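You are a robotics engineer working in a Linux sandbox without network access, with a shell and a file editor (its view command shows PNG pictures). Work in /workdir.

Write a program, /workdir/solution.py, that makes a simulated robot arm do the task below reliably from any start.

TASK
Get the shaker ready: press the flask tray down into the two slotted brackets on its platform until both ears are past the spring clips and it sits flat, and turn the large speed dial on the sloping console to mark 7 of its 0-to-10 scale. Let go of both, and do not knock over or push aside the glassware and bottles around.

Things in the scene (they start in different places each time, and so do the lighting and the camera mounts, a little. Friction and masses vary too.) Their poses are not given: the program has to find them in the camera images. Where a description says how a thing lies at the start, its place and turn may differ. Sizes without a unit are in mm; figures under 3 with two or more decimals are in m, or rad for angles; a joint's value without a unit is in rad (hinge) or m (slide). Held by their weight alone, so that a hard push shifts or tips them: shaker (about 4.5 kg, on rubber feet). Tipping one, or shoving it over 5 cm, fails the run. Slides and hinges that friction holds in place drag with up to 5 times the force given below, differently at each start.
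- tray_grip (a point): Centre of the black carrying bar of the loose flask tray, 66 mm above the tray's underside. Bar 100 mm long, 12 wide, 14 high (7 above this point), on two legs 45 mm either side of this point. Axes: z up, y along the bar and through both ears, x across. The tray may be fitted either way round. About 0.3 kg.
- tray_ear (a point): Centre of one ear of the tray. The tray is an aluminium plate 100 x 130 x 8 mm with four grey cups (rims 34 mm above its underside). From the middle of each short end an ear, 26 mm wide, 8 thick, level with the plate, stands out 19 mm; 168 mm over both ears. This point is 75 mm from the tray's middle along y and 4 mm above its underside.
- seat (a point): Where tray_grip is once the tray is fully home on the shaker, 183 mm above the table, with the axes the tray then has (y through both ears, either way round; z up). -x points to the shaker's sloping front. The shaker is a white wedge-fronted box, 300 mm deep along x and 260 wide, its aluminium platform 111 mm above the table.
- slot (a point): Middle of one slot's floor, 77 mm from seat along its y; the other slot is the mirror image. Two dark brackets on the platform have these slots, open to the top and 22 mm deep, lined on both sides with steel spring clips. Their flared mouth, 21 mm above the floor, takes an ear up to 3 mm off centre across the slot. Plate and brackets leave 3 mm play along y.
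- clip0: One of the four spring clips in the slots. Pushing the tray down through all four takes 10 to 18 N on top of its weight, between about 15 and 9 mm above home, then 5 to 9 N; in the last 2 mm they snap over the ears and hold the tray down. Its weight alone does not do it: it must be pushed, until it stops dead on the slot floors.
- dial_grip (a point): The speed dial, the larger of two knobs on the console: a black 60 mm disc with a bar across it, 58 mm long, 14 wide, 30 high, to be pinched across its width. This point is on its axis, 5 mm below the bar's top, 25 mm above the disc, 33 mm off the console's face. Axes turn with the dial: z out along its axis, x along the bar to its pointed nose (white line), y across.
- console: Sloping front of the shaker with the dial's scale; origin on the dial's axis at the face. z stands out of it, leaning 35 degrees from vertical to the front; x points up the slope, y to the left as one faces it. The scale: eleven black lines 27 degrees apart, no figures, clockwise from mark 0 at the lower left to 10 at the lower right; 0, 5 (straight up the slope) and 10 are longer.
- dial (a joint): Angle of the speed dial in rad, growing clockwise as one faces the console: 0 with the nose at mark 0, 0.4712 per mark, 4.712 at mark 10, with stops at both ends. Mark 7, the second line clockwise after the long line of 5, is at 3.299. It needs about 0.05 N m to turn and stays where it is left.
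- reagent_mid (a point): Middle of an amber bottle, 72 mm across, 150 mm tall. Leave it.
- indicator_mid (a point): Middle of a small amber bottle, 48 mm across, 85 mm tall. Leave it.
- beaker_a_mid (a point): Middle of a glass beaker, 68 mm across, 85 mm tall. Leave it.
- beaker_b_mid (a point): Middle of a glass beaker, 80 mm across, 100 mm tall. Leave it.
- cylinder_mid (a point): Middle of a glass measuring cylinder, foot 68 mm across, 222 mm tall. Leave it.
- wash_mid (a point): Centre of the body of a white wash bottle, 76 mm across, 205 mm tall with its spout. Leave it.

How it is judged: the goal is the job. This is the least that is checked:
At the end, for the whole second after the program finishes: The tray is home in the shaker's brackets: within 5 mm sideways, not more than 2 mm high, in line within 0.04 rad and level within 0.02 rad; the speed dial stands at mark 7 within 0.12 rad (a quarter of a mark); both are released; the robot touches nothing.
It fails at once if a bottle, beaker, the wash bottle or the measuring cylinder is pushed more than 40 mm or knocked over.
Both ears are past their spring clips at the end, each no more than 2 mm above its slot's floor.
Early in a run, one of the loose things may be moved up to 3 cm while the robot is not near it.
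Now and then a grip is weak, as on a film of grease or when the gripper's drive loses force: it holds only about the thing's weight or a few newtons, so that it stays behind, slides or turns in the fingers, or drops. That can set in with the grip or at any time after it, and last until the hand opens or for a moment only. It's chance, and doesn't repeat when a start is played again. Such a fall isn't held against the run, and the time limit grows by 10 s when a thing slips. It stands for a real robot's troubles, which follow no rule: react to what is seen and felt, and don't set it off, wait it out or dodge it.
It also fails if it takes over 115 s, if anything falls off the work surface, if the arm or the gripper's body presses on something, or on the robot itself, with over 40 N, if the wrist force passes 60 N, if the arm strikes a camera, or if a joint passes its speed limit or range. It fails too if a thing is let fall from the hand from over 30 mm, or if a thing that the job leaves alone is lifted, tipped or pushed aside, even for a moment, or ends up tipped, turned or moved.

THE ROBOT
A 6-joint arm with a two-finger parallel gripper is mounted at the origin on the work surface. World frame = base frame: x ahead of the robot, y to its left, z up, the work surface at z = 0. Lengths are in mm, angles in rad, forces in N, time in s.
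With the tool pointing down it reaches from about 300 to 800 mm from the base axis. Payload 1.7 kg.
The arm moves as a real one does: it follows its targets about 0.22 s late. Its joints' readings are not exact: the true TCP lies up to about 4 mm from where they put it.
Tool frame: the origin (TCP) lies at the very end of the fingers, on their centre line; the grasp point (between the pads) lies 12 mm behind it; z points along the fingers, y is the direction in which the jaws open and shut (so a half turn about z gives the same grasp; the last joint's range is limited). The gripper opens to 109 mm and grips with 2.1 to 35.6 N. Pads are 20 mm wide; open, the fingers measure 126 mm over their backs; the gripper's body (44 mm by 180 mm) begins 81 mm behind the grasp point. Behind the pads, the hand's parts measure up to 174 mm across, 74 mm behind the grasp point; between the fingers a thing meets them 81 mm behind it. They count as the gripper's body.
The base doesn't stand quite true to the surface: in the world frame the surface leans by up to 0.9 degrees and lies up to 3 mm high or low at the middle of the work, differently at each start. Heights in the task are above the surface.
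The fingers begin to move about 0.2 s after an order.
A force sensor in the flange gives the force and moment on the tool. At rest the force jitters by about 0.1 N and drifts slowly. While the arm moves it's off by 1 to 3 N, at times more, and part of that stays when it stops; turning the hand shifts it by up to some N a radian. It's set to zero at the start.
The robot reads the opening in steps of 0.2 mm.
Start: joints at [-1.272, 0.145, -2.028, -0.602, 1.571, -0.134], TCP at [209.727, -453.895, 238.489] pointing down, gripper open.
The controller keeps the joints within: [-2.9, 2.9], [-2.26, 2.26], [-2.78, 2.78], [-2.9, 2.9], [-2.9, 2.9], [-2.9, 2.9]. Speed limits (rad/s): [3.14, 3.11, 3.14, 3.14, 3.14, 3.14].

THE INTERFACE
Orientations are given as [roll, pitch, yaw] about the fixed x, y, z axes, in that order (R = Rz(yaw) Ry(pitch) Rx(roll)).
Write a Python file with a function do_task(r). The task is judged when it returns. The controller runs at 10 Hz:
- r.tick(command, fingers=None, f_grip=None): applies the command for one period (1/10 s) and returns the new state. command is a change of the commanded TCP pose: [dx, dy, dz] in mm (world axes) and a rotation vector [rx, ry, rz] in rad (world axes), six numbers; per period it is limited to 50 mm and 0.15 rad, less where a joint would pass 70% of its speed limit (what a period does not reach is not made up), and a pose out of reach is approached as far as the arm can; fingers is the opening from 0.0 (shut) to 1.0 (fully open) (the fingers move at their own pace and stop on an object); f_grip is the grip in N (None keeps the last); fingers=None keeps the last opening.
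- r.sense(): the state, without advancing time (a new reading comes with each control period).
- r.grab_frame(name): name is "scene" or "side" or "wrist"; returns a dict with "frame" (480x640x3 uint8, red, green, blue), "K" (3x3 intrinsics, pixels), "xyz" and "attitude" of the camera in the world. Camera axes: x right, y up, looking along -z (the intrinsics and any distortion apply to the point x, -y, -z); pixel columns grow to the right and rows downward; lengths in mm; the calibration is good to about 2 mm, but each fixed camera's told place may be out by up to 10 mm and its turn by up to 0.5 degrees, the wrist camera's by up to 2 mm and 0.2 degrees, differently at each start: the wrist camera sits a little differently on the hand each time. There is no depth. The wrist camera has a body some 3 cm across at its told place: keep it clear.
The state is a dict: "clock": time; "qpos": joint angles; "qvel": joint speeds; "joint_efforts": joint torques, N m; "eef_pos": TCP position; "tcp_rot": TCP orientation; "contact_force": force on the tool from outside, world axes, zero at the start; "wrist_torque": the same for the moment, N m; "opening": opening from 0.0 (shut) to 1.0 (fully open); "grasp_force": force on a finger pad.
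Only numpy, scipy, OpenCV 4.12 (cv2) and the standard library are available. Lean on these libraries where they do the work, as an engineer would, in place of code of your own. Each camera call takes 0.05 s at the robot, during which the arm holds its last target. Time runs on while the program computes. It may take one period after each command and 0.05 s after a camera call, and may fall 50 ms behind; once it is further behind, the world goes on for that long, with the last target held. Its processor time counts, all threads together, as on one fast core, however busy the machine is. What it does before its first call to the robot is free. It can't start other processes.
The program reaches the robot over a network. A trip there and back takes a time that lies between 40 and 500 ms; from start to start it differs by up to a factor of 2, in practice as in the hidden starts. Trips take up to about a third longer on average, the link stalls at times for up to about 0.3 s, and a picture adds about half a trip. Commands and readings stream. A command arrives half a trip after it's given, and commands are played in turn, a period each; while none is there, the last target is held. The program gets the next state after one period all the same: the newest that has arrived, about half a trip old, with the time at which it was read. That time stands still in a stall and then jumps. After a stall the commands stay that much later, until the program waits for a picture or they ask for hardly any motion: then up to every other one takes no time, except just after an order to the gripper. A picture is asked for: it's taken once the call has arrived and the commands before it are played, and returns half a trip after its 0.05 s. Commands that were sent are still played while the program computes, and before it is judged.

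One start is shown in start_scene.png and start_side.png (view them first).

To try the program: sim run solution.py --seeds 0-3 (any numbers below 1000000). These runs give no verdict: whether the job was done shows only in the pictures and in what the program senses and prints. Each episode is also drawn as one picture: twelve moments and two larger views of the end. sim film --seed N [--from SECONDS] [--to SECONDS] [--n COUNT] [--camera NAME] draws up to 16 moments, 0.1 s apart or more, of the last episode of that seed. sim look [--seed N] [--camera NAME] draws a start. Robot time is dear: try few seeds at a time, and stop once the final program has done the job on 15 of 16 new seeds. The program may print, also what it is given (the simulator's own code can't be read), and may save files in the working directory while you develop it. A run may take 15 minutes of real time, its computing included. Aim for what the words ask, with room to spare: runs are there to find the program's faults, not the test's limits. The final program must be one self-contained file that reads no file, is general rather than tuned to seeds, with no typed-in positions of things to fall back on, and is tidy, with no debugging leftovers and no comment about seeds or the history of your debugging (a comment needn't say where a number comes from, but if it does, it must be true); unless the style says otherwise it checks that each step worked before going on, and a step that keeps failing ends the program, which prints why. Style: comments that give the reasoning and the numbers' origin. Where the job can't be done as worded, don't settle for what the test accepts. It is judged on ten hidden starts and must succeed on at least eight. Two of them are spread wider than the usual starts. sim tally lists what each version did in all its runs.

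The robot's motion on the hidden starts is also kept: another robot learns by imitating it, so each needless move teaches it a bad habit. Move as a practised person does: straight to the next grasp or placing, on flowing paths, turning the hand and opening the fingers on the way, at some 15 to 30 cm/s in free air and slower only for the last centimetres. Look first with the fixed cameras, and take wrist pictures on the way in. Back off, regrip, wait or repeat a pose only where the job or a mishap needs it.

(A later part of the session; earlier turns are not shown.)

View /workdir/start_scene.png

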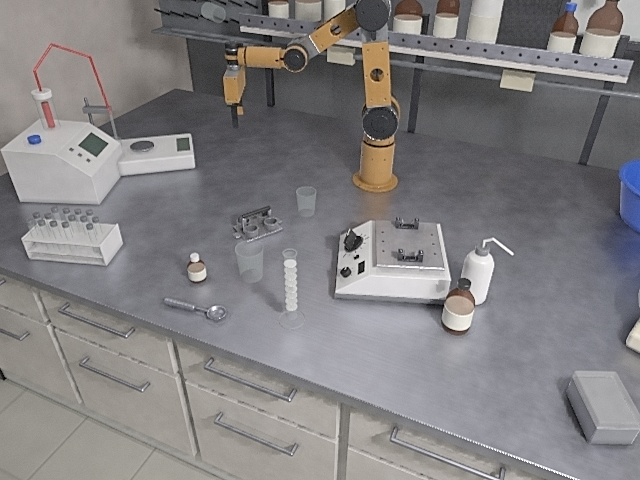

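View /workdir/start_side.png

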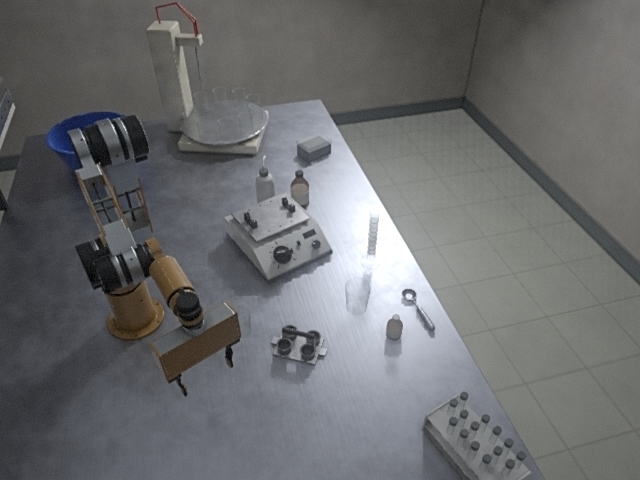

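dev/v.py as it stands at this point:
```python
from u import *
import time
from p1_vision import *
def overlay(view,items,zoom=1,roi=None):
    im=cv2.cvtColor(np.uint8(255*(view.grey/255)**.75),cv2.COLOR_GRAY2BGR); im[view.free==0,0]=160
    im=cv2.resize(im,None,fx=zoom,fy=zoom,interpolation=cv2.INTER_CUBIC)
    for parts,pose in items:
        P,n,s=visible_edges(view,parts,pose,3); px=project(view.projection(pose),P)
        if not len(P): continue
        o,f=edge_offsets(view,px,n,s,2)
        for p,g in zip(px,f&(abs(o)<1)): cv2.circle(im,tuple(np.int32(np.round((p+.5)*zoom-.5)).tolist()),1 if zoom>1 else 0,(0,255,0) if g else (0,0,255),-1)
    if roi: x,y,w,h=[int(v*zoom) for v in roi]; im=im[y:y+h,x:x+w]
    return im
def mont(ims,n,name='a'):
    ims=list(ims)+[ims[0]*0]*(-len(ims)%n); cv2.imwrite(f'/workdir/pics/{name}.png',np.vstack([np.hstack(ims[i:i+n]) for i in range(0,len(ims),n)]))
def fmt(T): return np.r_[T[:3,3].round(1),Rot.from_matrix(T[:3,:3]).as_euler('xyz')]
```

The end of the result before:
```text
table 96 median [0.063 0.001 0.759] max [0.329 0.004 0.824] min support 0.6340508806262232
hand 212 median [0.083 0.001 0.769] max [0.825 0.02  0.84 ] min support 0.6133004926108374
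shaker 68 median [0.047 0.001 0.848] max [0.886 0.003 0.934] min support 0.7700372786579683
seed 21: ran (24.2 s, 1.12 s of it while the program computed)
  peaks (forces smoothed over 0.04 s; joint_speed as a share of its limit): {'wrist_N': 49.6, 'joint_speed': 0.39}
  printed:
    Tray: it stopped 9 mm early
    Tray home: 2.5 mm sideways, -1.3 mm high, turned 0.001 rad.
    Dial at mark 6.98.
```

```bash
cd /workdir/dev; python3 - <<'E'
from v import *
for s in (13,14,15):
    R=L(f'fall_{s}');q=[q for q in R['fits'] if q['n']==5][0];v=View(R['frames'][5]);v.pose=q['cam'];v.free=q['free'];S=R['fits'][0]['pose']
    t0=time.time();r=fit_fallen_tray(v,[apply(S,(x,0,0)) for x in (-260,-130,0)]);print(s,fmt(inv(S)@r.pose),round(r.support,2),round(time.time()-t0,1))
E
cd ..; awk 'length>100{print FILENAME": "FNR}' solution.py; md5sum solution.py; sim run solution.py --seeds 1000-1007
```

```text
13 [-125.4    -12.8    103.4      0.001   -0.577    0.026] 0.62 3.3
14 [-91.    -11.9    91.9     0.448  -0.505  -0.774] 0.57 3.3
15 [-119.2    -22.8     83.7      0.34    -0.555   -0.485] 0.59 3.5
5c4786bc7f0b6b36833350508afef984  solution.py
seed 1000: ran (24.27 s, 0.92 s of it while the program computed)
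  peaks (forces smoothed over 0.04 s; joint_speed as a share of its limit): {'wrist_N': 21.02, 'joint_speed': 0.39}
  printed:
    Tray home: 0.4 mm sideways, -0.5 mm high, turned 0.002 rad.
    Dial at mark 6.96.
seed 1001: ran (24.01 s, 1.09 s of it while the program computed)
  peaks (forces smoothed over 0.04 s; joint_speed as a share of its limit): {'wrist_N': 20.26, 'joint_speed': 0.4}
  printed:
    Tray home: 0.7 mm sideways, -1.2 mm high, turned 0.002 rad.
    Dial at mark 6.94.
seed 1002: ran (23.29 s, 1.08 s of it while the program computed)
  peaks (forces smoothed over 0.04 s; joint_speed as a share of its limit): {'wrist_N': 24.83, 'joint_speed': 0.39}
  printed:
    Tray home: 1.5 mm sideways, -1.1 mm high, turned 0.005 rad.
    Dial at mark 6.96.
seed 1003: ran (23.09 s, 1.07 s of it while the program computed)
  peaks (forces smoothed over 0.04 s; joint_speed as a share of its limit): {'wrist_N': 19.19, 'joint_speed': 0.4}
  printed:
    Tray home: 0.4 mm sideways, -1.5 mm high, turned 0.001 rad.
    Dial at mark 6.97.
seed 1004: ran (23.11 s, 1.61 s of it while the program computed)
  peaks (forces smoothed over 0.04 s; joint_speed as a share of its limit): {'wrist_N': 20.28, 'joint_speed': 0.39}
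  printed:
    Tray home: 0.4 mm sideways, -1.8 mm high, turned 0.002 rad.
    Dial at mark 6.97.
seed 1005: ran (23.85 s, 1.0 s of it while the program computed)
  peaks (forces smoothed over 0.04 s; joint_speed as a share of its limit): {'wrist_N': 22.39, 'joint_speed': 0.4}
  printed:
    Tray home: 0.4 mm sideways, -1.8 mm high, turned 0.004 rad.
    Dial at mark 6.98.
seed 1006: ran (22.61 s, 0.88 s of it while the program computed)
  peaks (forces smoothed over 0.04 s; joint_speed as a share of its limit): {'wrist_N': 24.14, 'joint_speed': 0.39}
  printed:
    Tray home: 1.8 mm sideways, -1.3 mm high, turned 0.001 rad.
    Dial at mark 6.98.
seed 1007: ran (23.17 s, 1.05 s of it while the program computed)
  peaks (forces smoothed over 0.04 s; joint_speed as a share of its limit): {'wrist_N': 21.17, 'joint_speed': 0.4}
  printed:
    Tray home: 0.4 mm sideways, -1.1 mm high, turned 0.001 rad.
    Dial at mark 6.97.
seed 1000 drawn, picture: /workdir/pics/film_63_1000.png
seed 1001 drawn, picture: /workdir/pics/film_63_1001.png
seed 1002 drawn, picture: /workdir/pics/film_63_1002.png
seed 1003 drawn, picture: /workdir/pics/film_63_1003.png
seed 1004 drawn, picture: /workdir/pics/film_63_1004.png
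seed 1005 drawn, picture: /workdir/pics/film_63_1005.png
seed 1006 drawn, picture: /workdir/pics/film_63_1006.png
seed 1007 drawn, picture: /workdir/pics/film_63_1007.png
8 run
```

```bash
cd /workdir; sim run solution.py --seeds 1008-1015 | grep -v drawn; sim film --seed 1000 --n 2 --camera scene; ls -t pics | head -2;  python3 -c "
import cv2,glob,os
f=max(glob.glob('pics/*'),key=os.path.getmtime);print(f,cv2.imread(f).shape)"
```

```text
seed 1008: ran (22.72 s, 0.84 s of it while the program computed)
  peaks (forces smoothed over 0.04 s; joint_speed as a share of its limit): {'wrist_N': 19.11, 'joint_speed': 0.38}
  printed:
    Tray home: 0.2 mm sideways, -1.0 mm high, turned 0.004 rad.
    Dial at mark 6.98.
seed 1009: ran (23.2 s, 0.82 s of it while the program computed)
  peaks (forces smoothed over 0.04 s; joint_speed as a share of its limit): {'wrist_N': 20.46, 'joint_speed': 0.38}
  printed:
    Tray home: 0.5 mm sideways, -1.3 mm high, turned 0.002 rad.
    Dial at mark 6.98.
seed 1010: ran (27.41 s, 0.82 s of it while the program computed)
  peaks (forces smoothed over 0.04 s; joint_speed as a share of its limit): {'wrist_N': 20.66, 'joint_speed': 0.4}
  printed:
    Tray home: 0.9 mm sideways, -1.3 mm high, turned 0.002 rad.
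    Dial at mark 6.95.
seed 1011: ran (27.84 s, 0.97 s of it while the program computed)
  peaks (forces smoothed over 0.04 s; joint_speed as a share of its limit): {'wrist_N': 19.63, 'joint_speed': 0.41}
  printed:
    Tray: it slipped out of the fingers
    Tray home: 0.6 mm sideways, -1.5 mm high, turned 0.002 rad.
    Dial at mark 6.97.
seed 1012: ran (22.87 s, 1.11 s of it while the program computed)
  peaks (forces smoothed over 0.04 s; joint_speed as a share of its limit): {'wrist_N': 20.99, 'joint_speed': 0.4}
  printed:
    Tray home: 0.8 mm sideways, -1.8 mm high, turned 0.002 rad.
    Dial at mark 6.97.
seed 1013: ran (27.44 s, 1.03 s of it while the program computed)
  peaks (forces smoothed over 0.04 s; joint_speed as a share of its limit): {'wrist_N': 20.1, 'joint_speed': 0.39}
  printed:
    Tray: it slipped out of the fingers
    Tray home: 0.5 mm sideways, -0.9 mm high, turned 0.003 rad.
    Dial at mark 6.96.
seed 1014: ran (23.31 s, 1.03 s of it while the program computed)
  peaks (forces smoothed over 0.04 s; joint_speed as a share of its limit): {'wrist_N': 21.7, 'joint_speed': 0.39}
  printed:
    Tray home: 1.4 mm sideways, -1.0 mm high, turned 0.004 rad.
    Dial at mark 6.97.
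seed 1015: ran (23.94 s, 0.8 s of it while the program computed)
  peaks (forces smoothed over 0.04 s; joint_speed as a share of its limit): {'wrist_N': 18.07, 'joint_speed': 0.4}
  printed:
    Tray home: 0.2 mm sideways, -1.6 mm high, turned 0.001 rad.
    Dial at mark 6.96.
8 run
picture: /workdir/pics/part_0_1000.png
part_0_1000.png
film_71_1015.png
pics/part_0_1000.png (450, 1200, 3)
```

```bash
cd /workdir; for s in $(seq 1000 1015); do p=$(sim film --seed $s --n 2 --camera scene | awk '{print $2}'); cp $p data/ba_$s.png; done; cd dev; python3 - <<'E'
from v import *
import glob
A=[];B=[]
for s in range(1000,1016):
    f=cv2.imread(glob.glob(f'../pics/film_*_{s}.png')[0]); A.append(cv2.putText(cv2.resize(f[675:,:600],(480,360)),str(s),(5,20),0,.7,(0,255,255),2))
    g=cv2.imread(f'../data/ba_{s}.png',0); a,b=g[130:350,130:500],g[130:350,730:1100]
    B.append(cv2.putText(cv2.resize(np.dstack([b,b,a]),None,fx=1.35,fy=1.35,interpolation=cv2.INTER_CUBIC),str(s),(5,20),0,.7,(0,255,255),2))
mont(A,4,'a');mont(B,4,'b')
E
```

View /workdir/pics/a.png

View /workdir/pics/b.png

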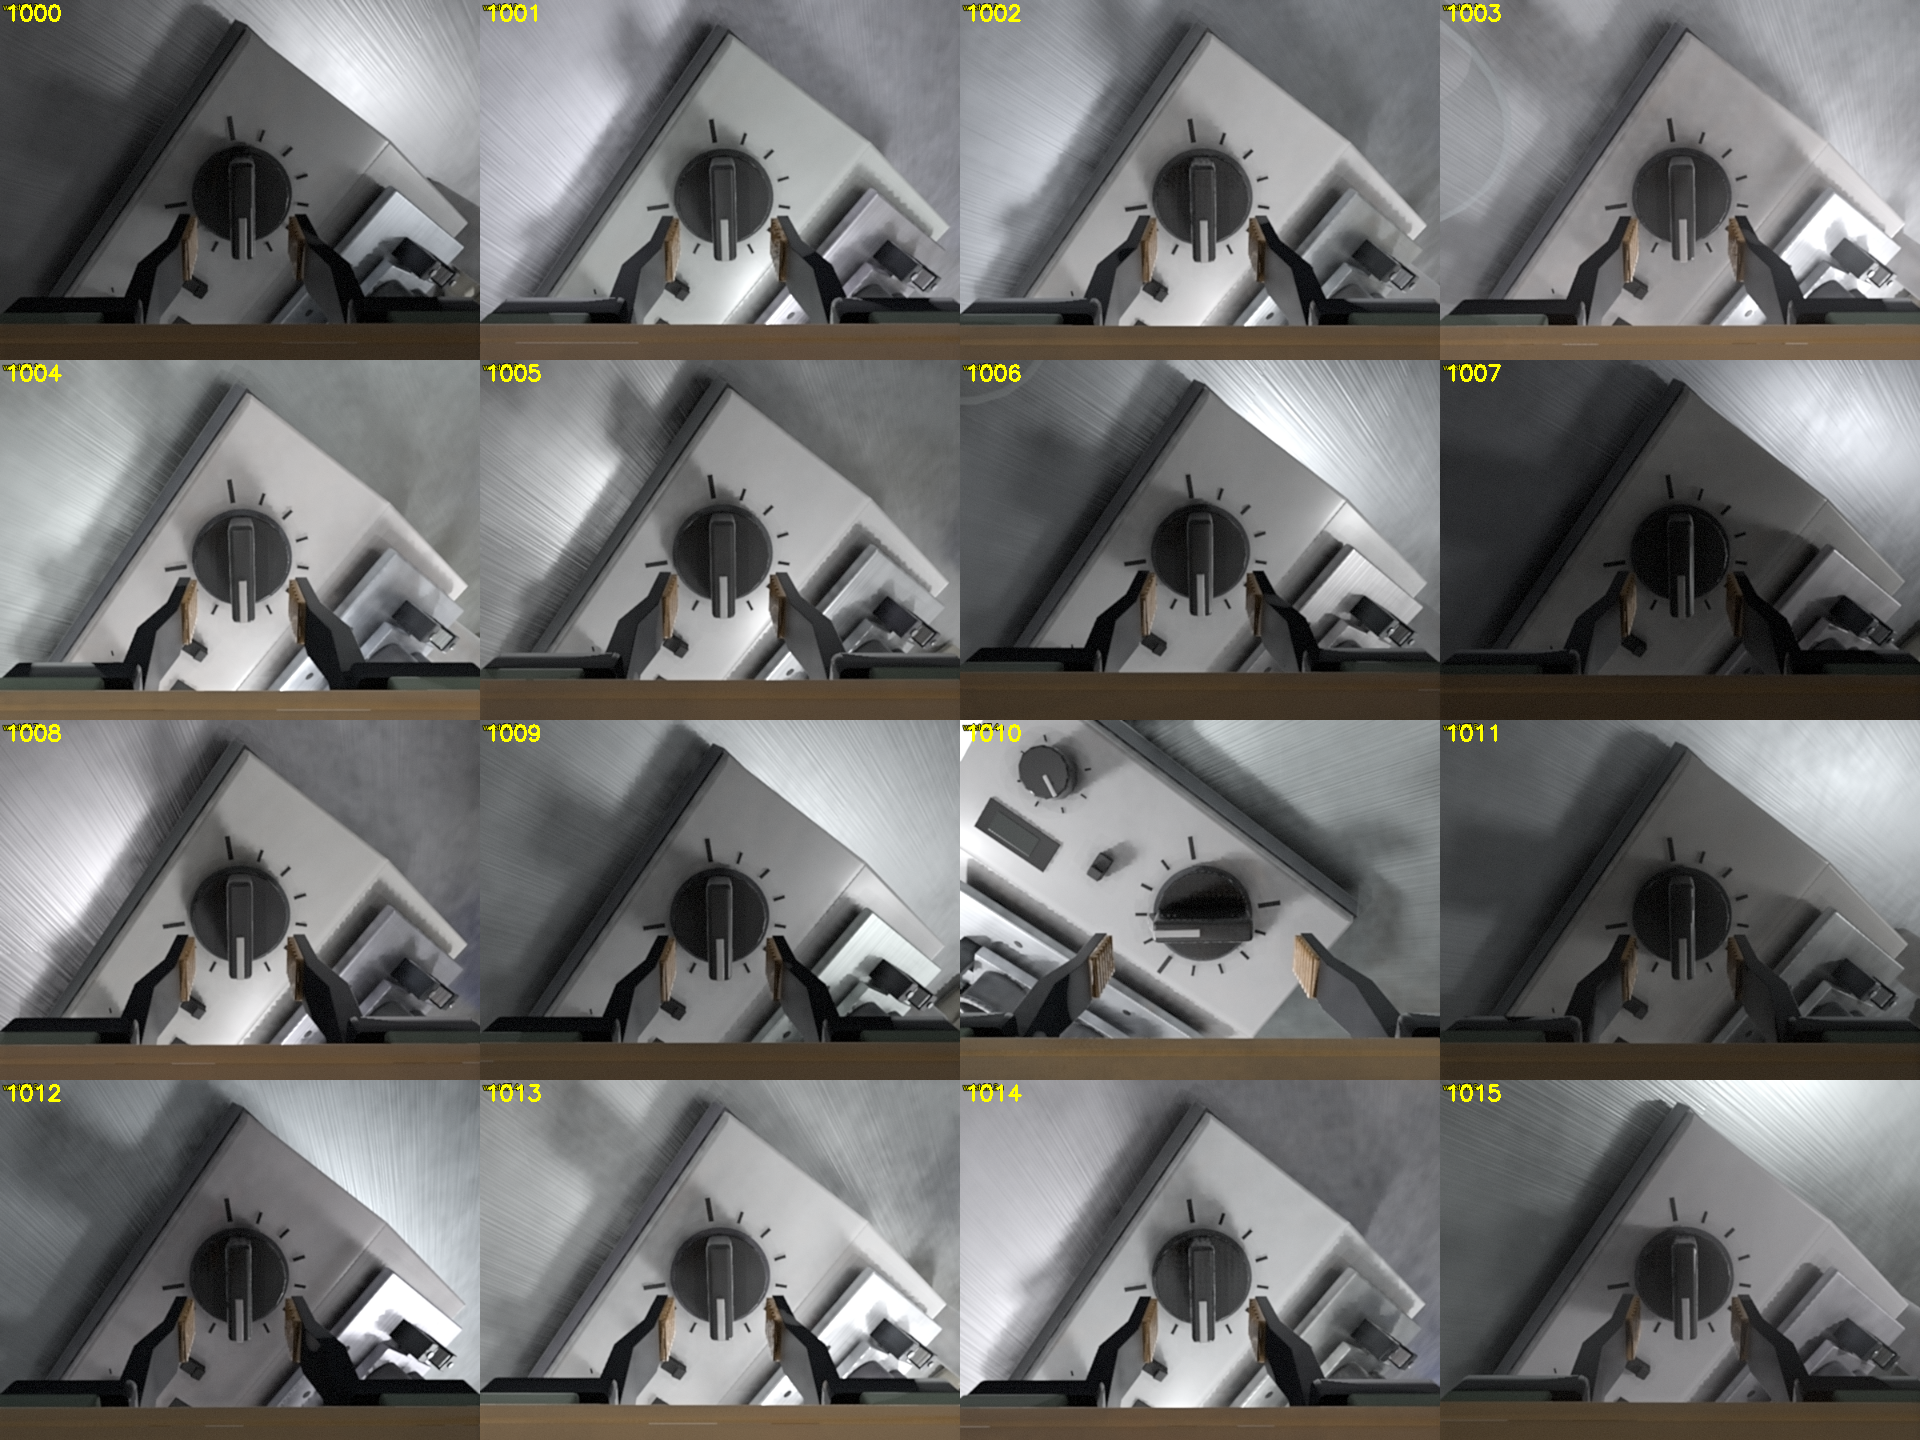

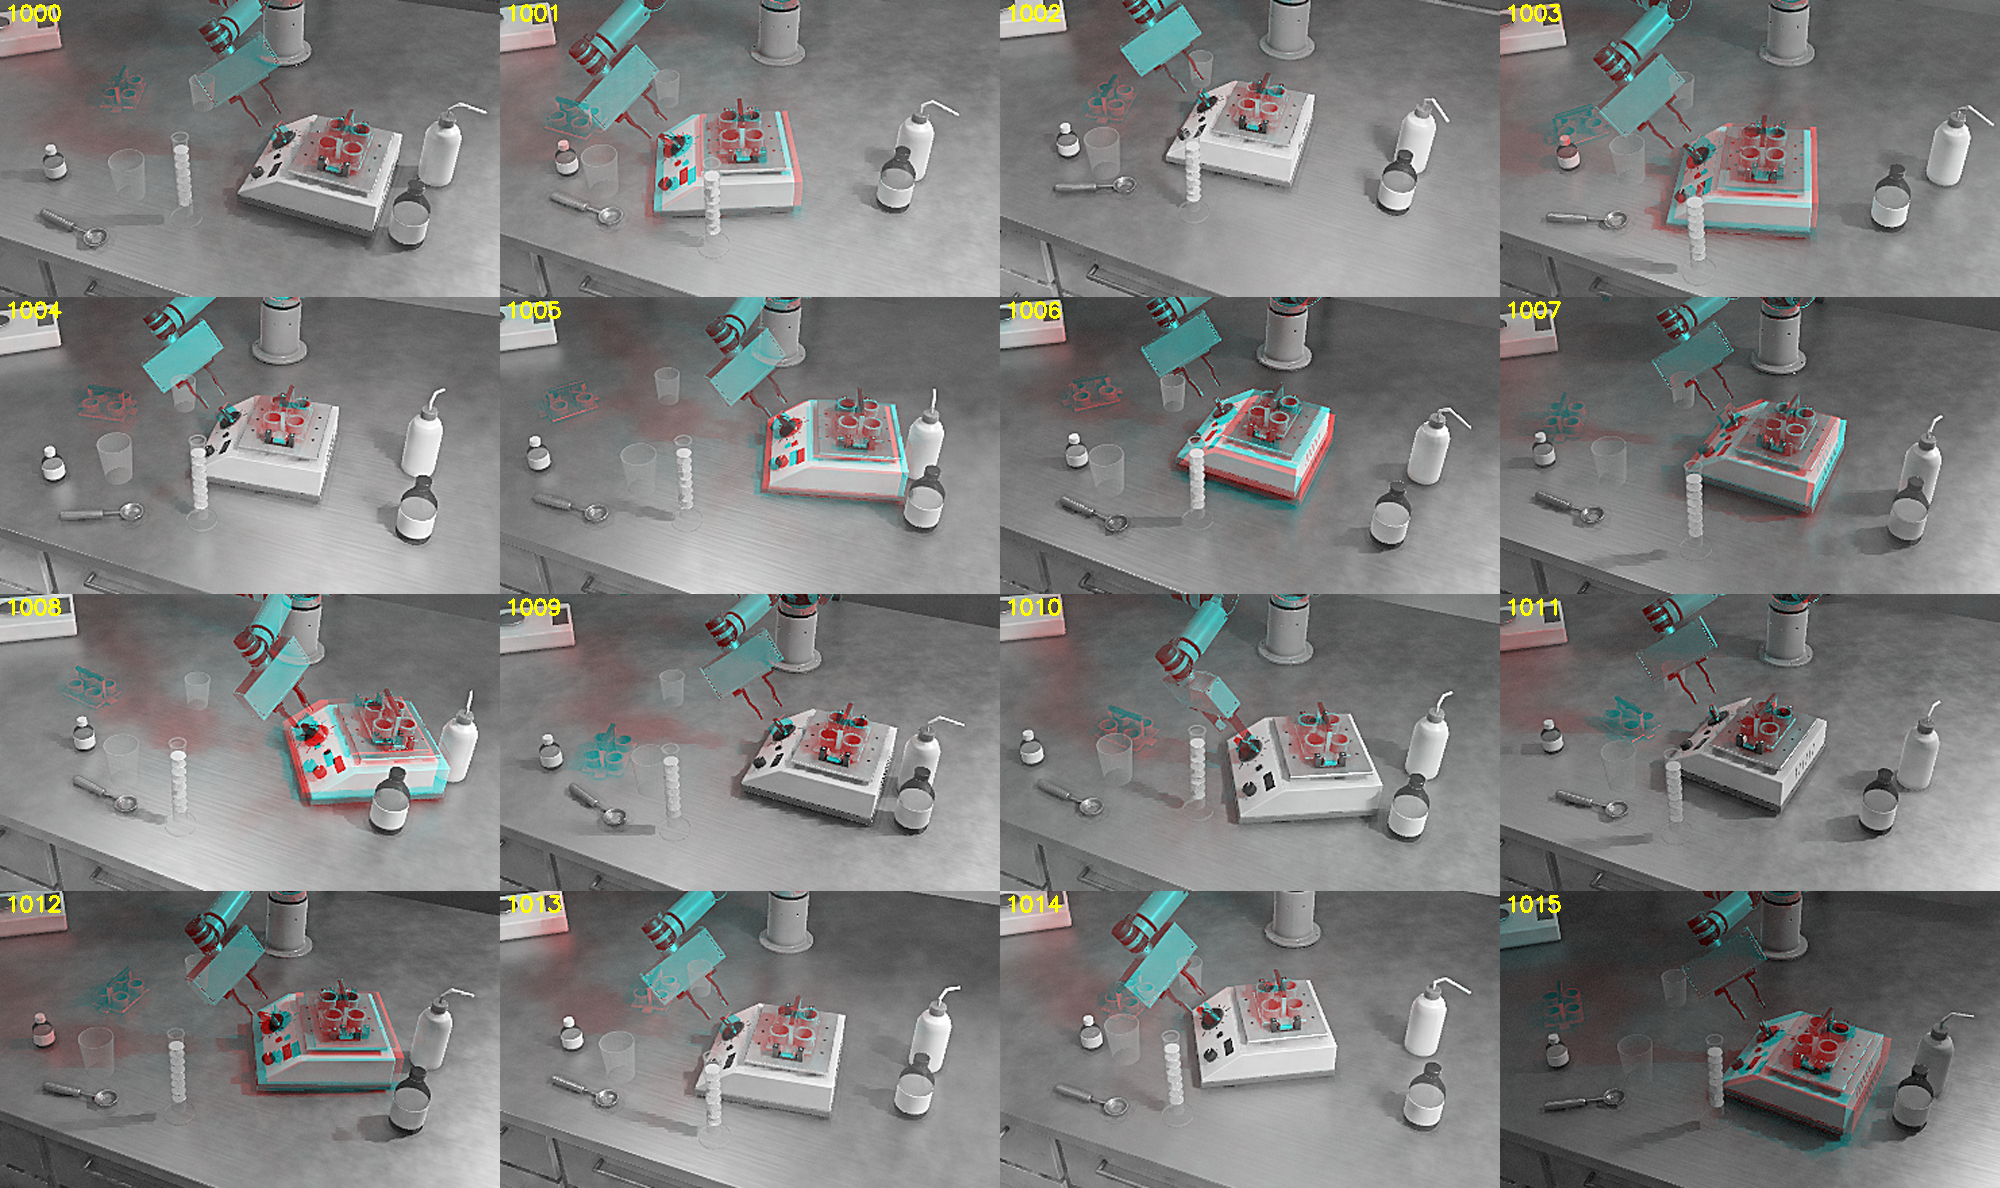

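```bash
cd /workdir; S="1001 1003 1005 1006 1007 1008 1012 1015"; for s in $S; do p=$(sim film --seed $s --from 7.5 --n 2 --camera scene | awk '{print $2}'); cp $p data/ba_$s.png; done; cd dev; python3 - $S <<'E'
from v import *
import sys
B=[]
for s in sys.argv[1:]:
    g=cv2.imread(f'../data/ba_{s}.png',0); a,b=g[130:350,130:500],g[130:350,730:1100]
    B.append(cv2.putText(cv2.resize(np.dstack([b,b,a]),None,fx=1.35,fy=1.35,interpolation=cv2.INTER_CUBIC),s,(5,20),0,.7,(0,255,255),2))
mont(B,4,'b')
E
cd ..; md5sum solution.py; grep -n -i 'seed\|pickle\|open(' solution.py; sim tally solution.py
```

View /workdir/pics/b.png

```text
5c4786bc7f0b6b36833350508afef984  solution.py
versions 1-10: 41 runs
version 11, dev/try.py: 1 runs, on seeds 13; peak wrist force 26 N, highest fall 21 mm, largest shift of a thing to be left alone 0 mm
version 12, dev/try.py: 1 runs, on seeds 14; peak wrist force 27 N, highest fall 25 mm, largest shift of a thing to be left alone 0 mm
version 13, dev/try.py: 1 runs, on seeds 15; peak wrist force 4 N, highest fall 34 mm, largest shift of a thing to be left alone 0 mm
version 14, dev/try.py: 1 runs, on seeds 16; peak wrist force 42 N, highest fall 0 mm, largest shift of a thing to be left alone 0 mm
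version 15, dev/try.py: 1 runs, on seeds 17; peak wrist force 40 N, highest fall 0 mm, largest shift of a thing to be left alone 0 mm
version 16, dev/try.py: 1 runs, on seeds 18; peak wrist force 24 N, highest fall 13 mm, largest shift of a thing to be left alone 0 mm
version 17, dev/try.py: 4 runs, on seeds 1,11,19,22; peak wrist force 50 N, highest fall 0 mm, largest shift of a thing to be left alone 0 mm
version 18, dev/try.py: 1 runs, on seeds 20; peak wrist force 26 N, highest fall 0 mm, largest shift of a thing to be left alone 0 mm
version 19, dev/try.py: 1 runs, on seeds 21; peak wrist force 59 N, highest fall 0 mm, largest shift of a thing to be left alone 0 mm
version 20, dev/try.py: 1 runs, on seeds 23; peak wrist force 24 N, highest fall 0 mm, largest shift of a thing to be left alone 0 mm
version 21, dev/try.py: 1 runs, on seeds 21; peak wrist force 50 N, highest fall 0 mm, largest shift of a thing to be left alone 0 mm
version 22, solution.py as it stands: 16 runs, on seeds 1000-1015; peak wrist force 25 N, highest fall 0 mm, largest shift of a thing to be left alone 0 mm
```

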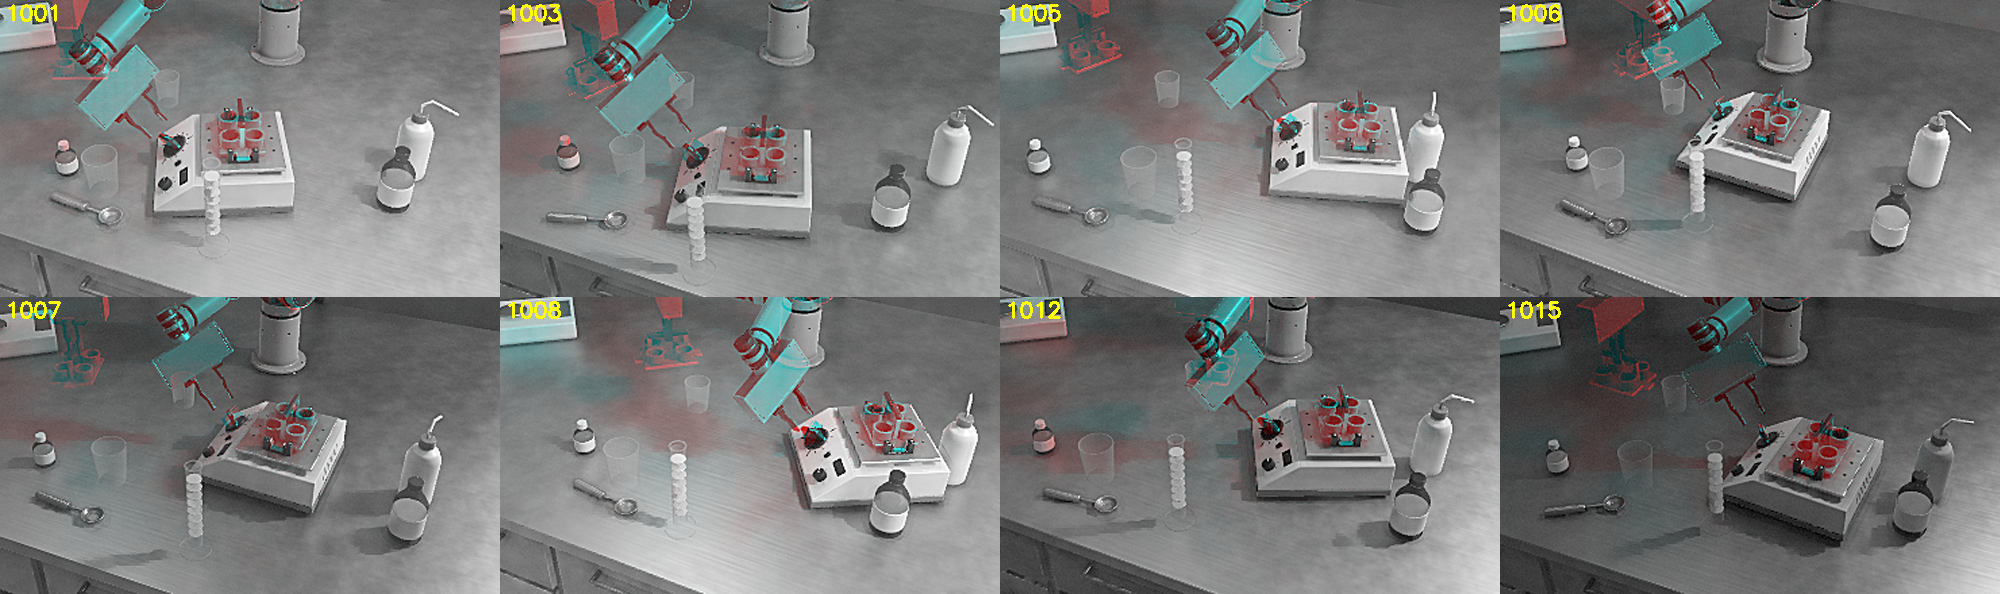

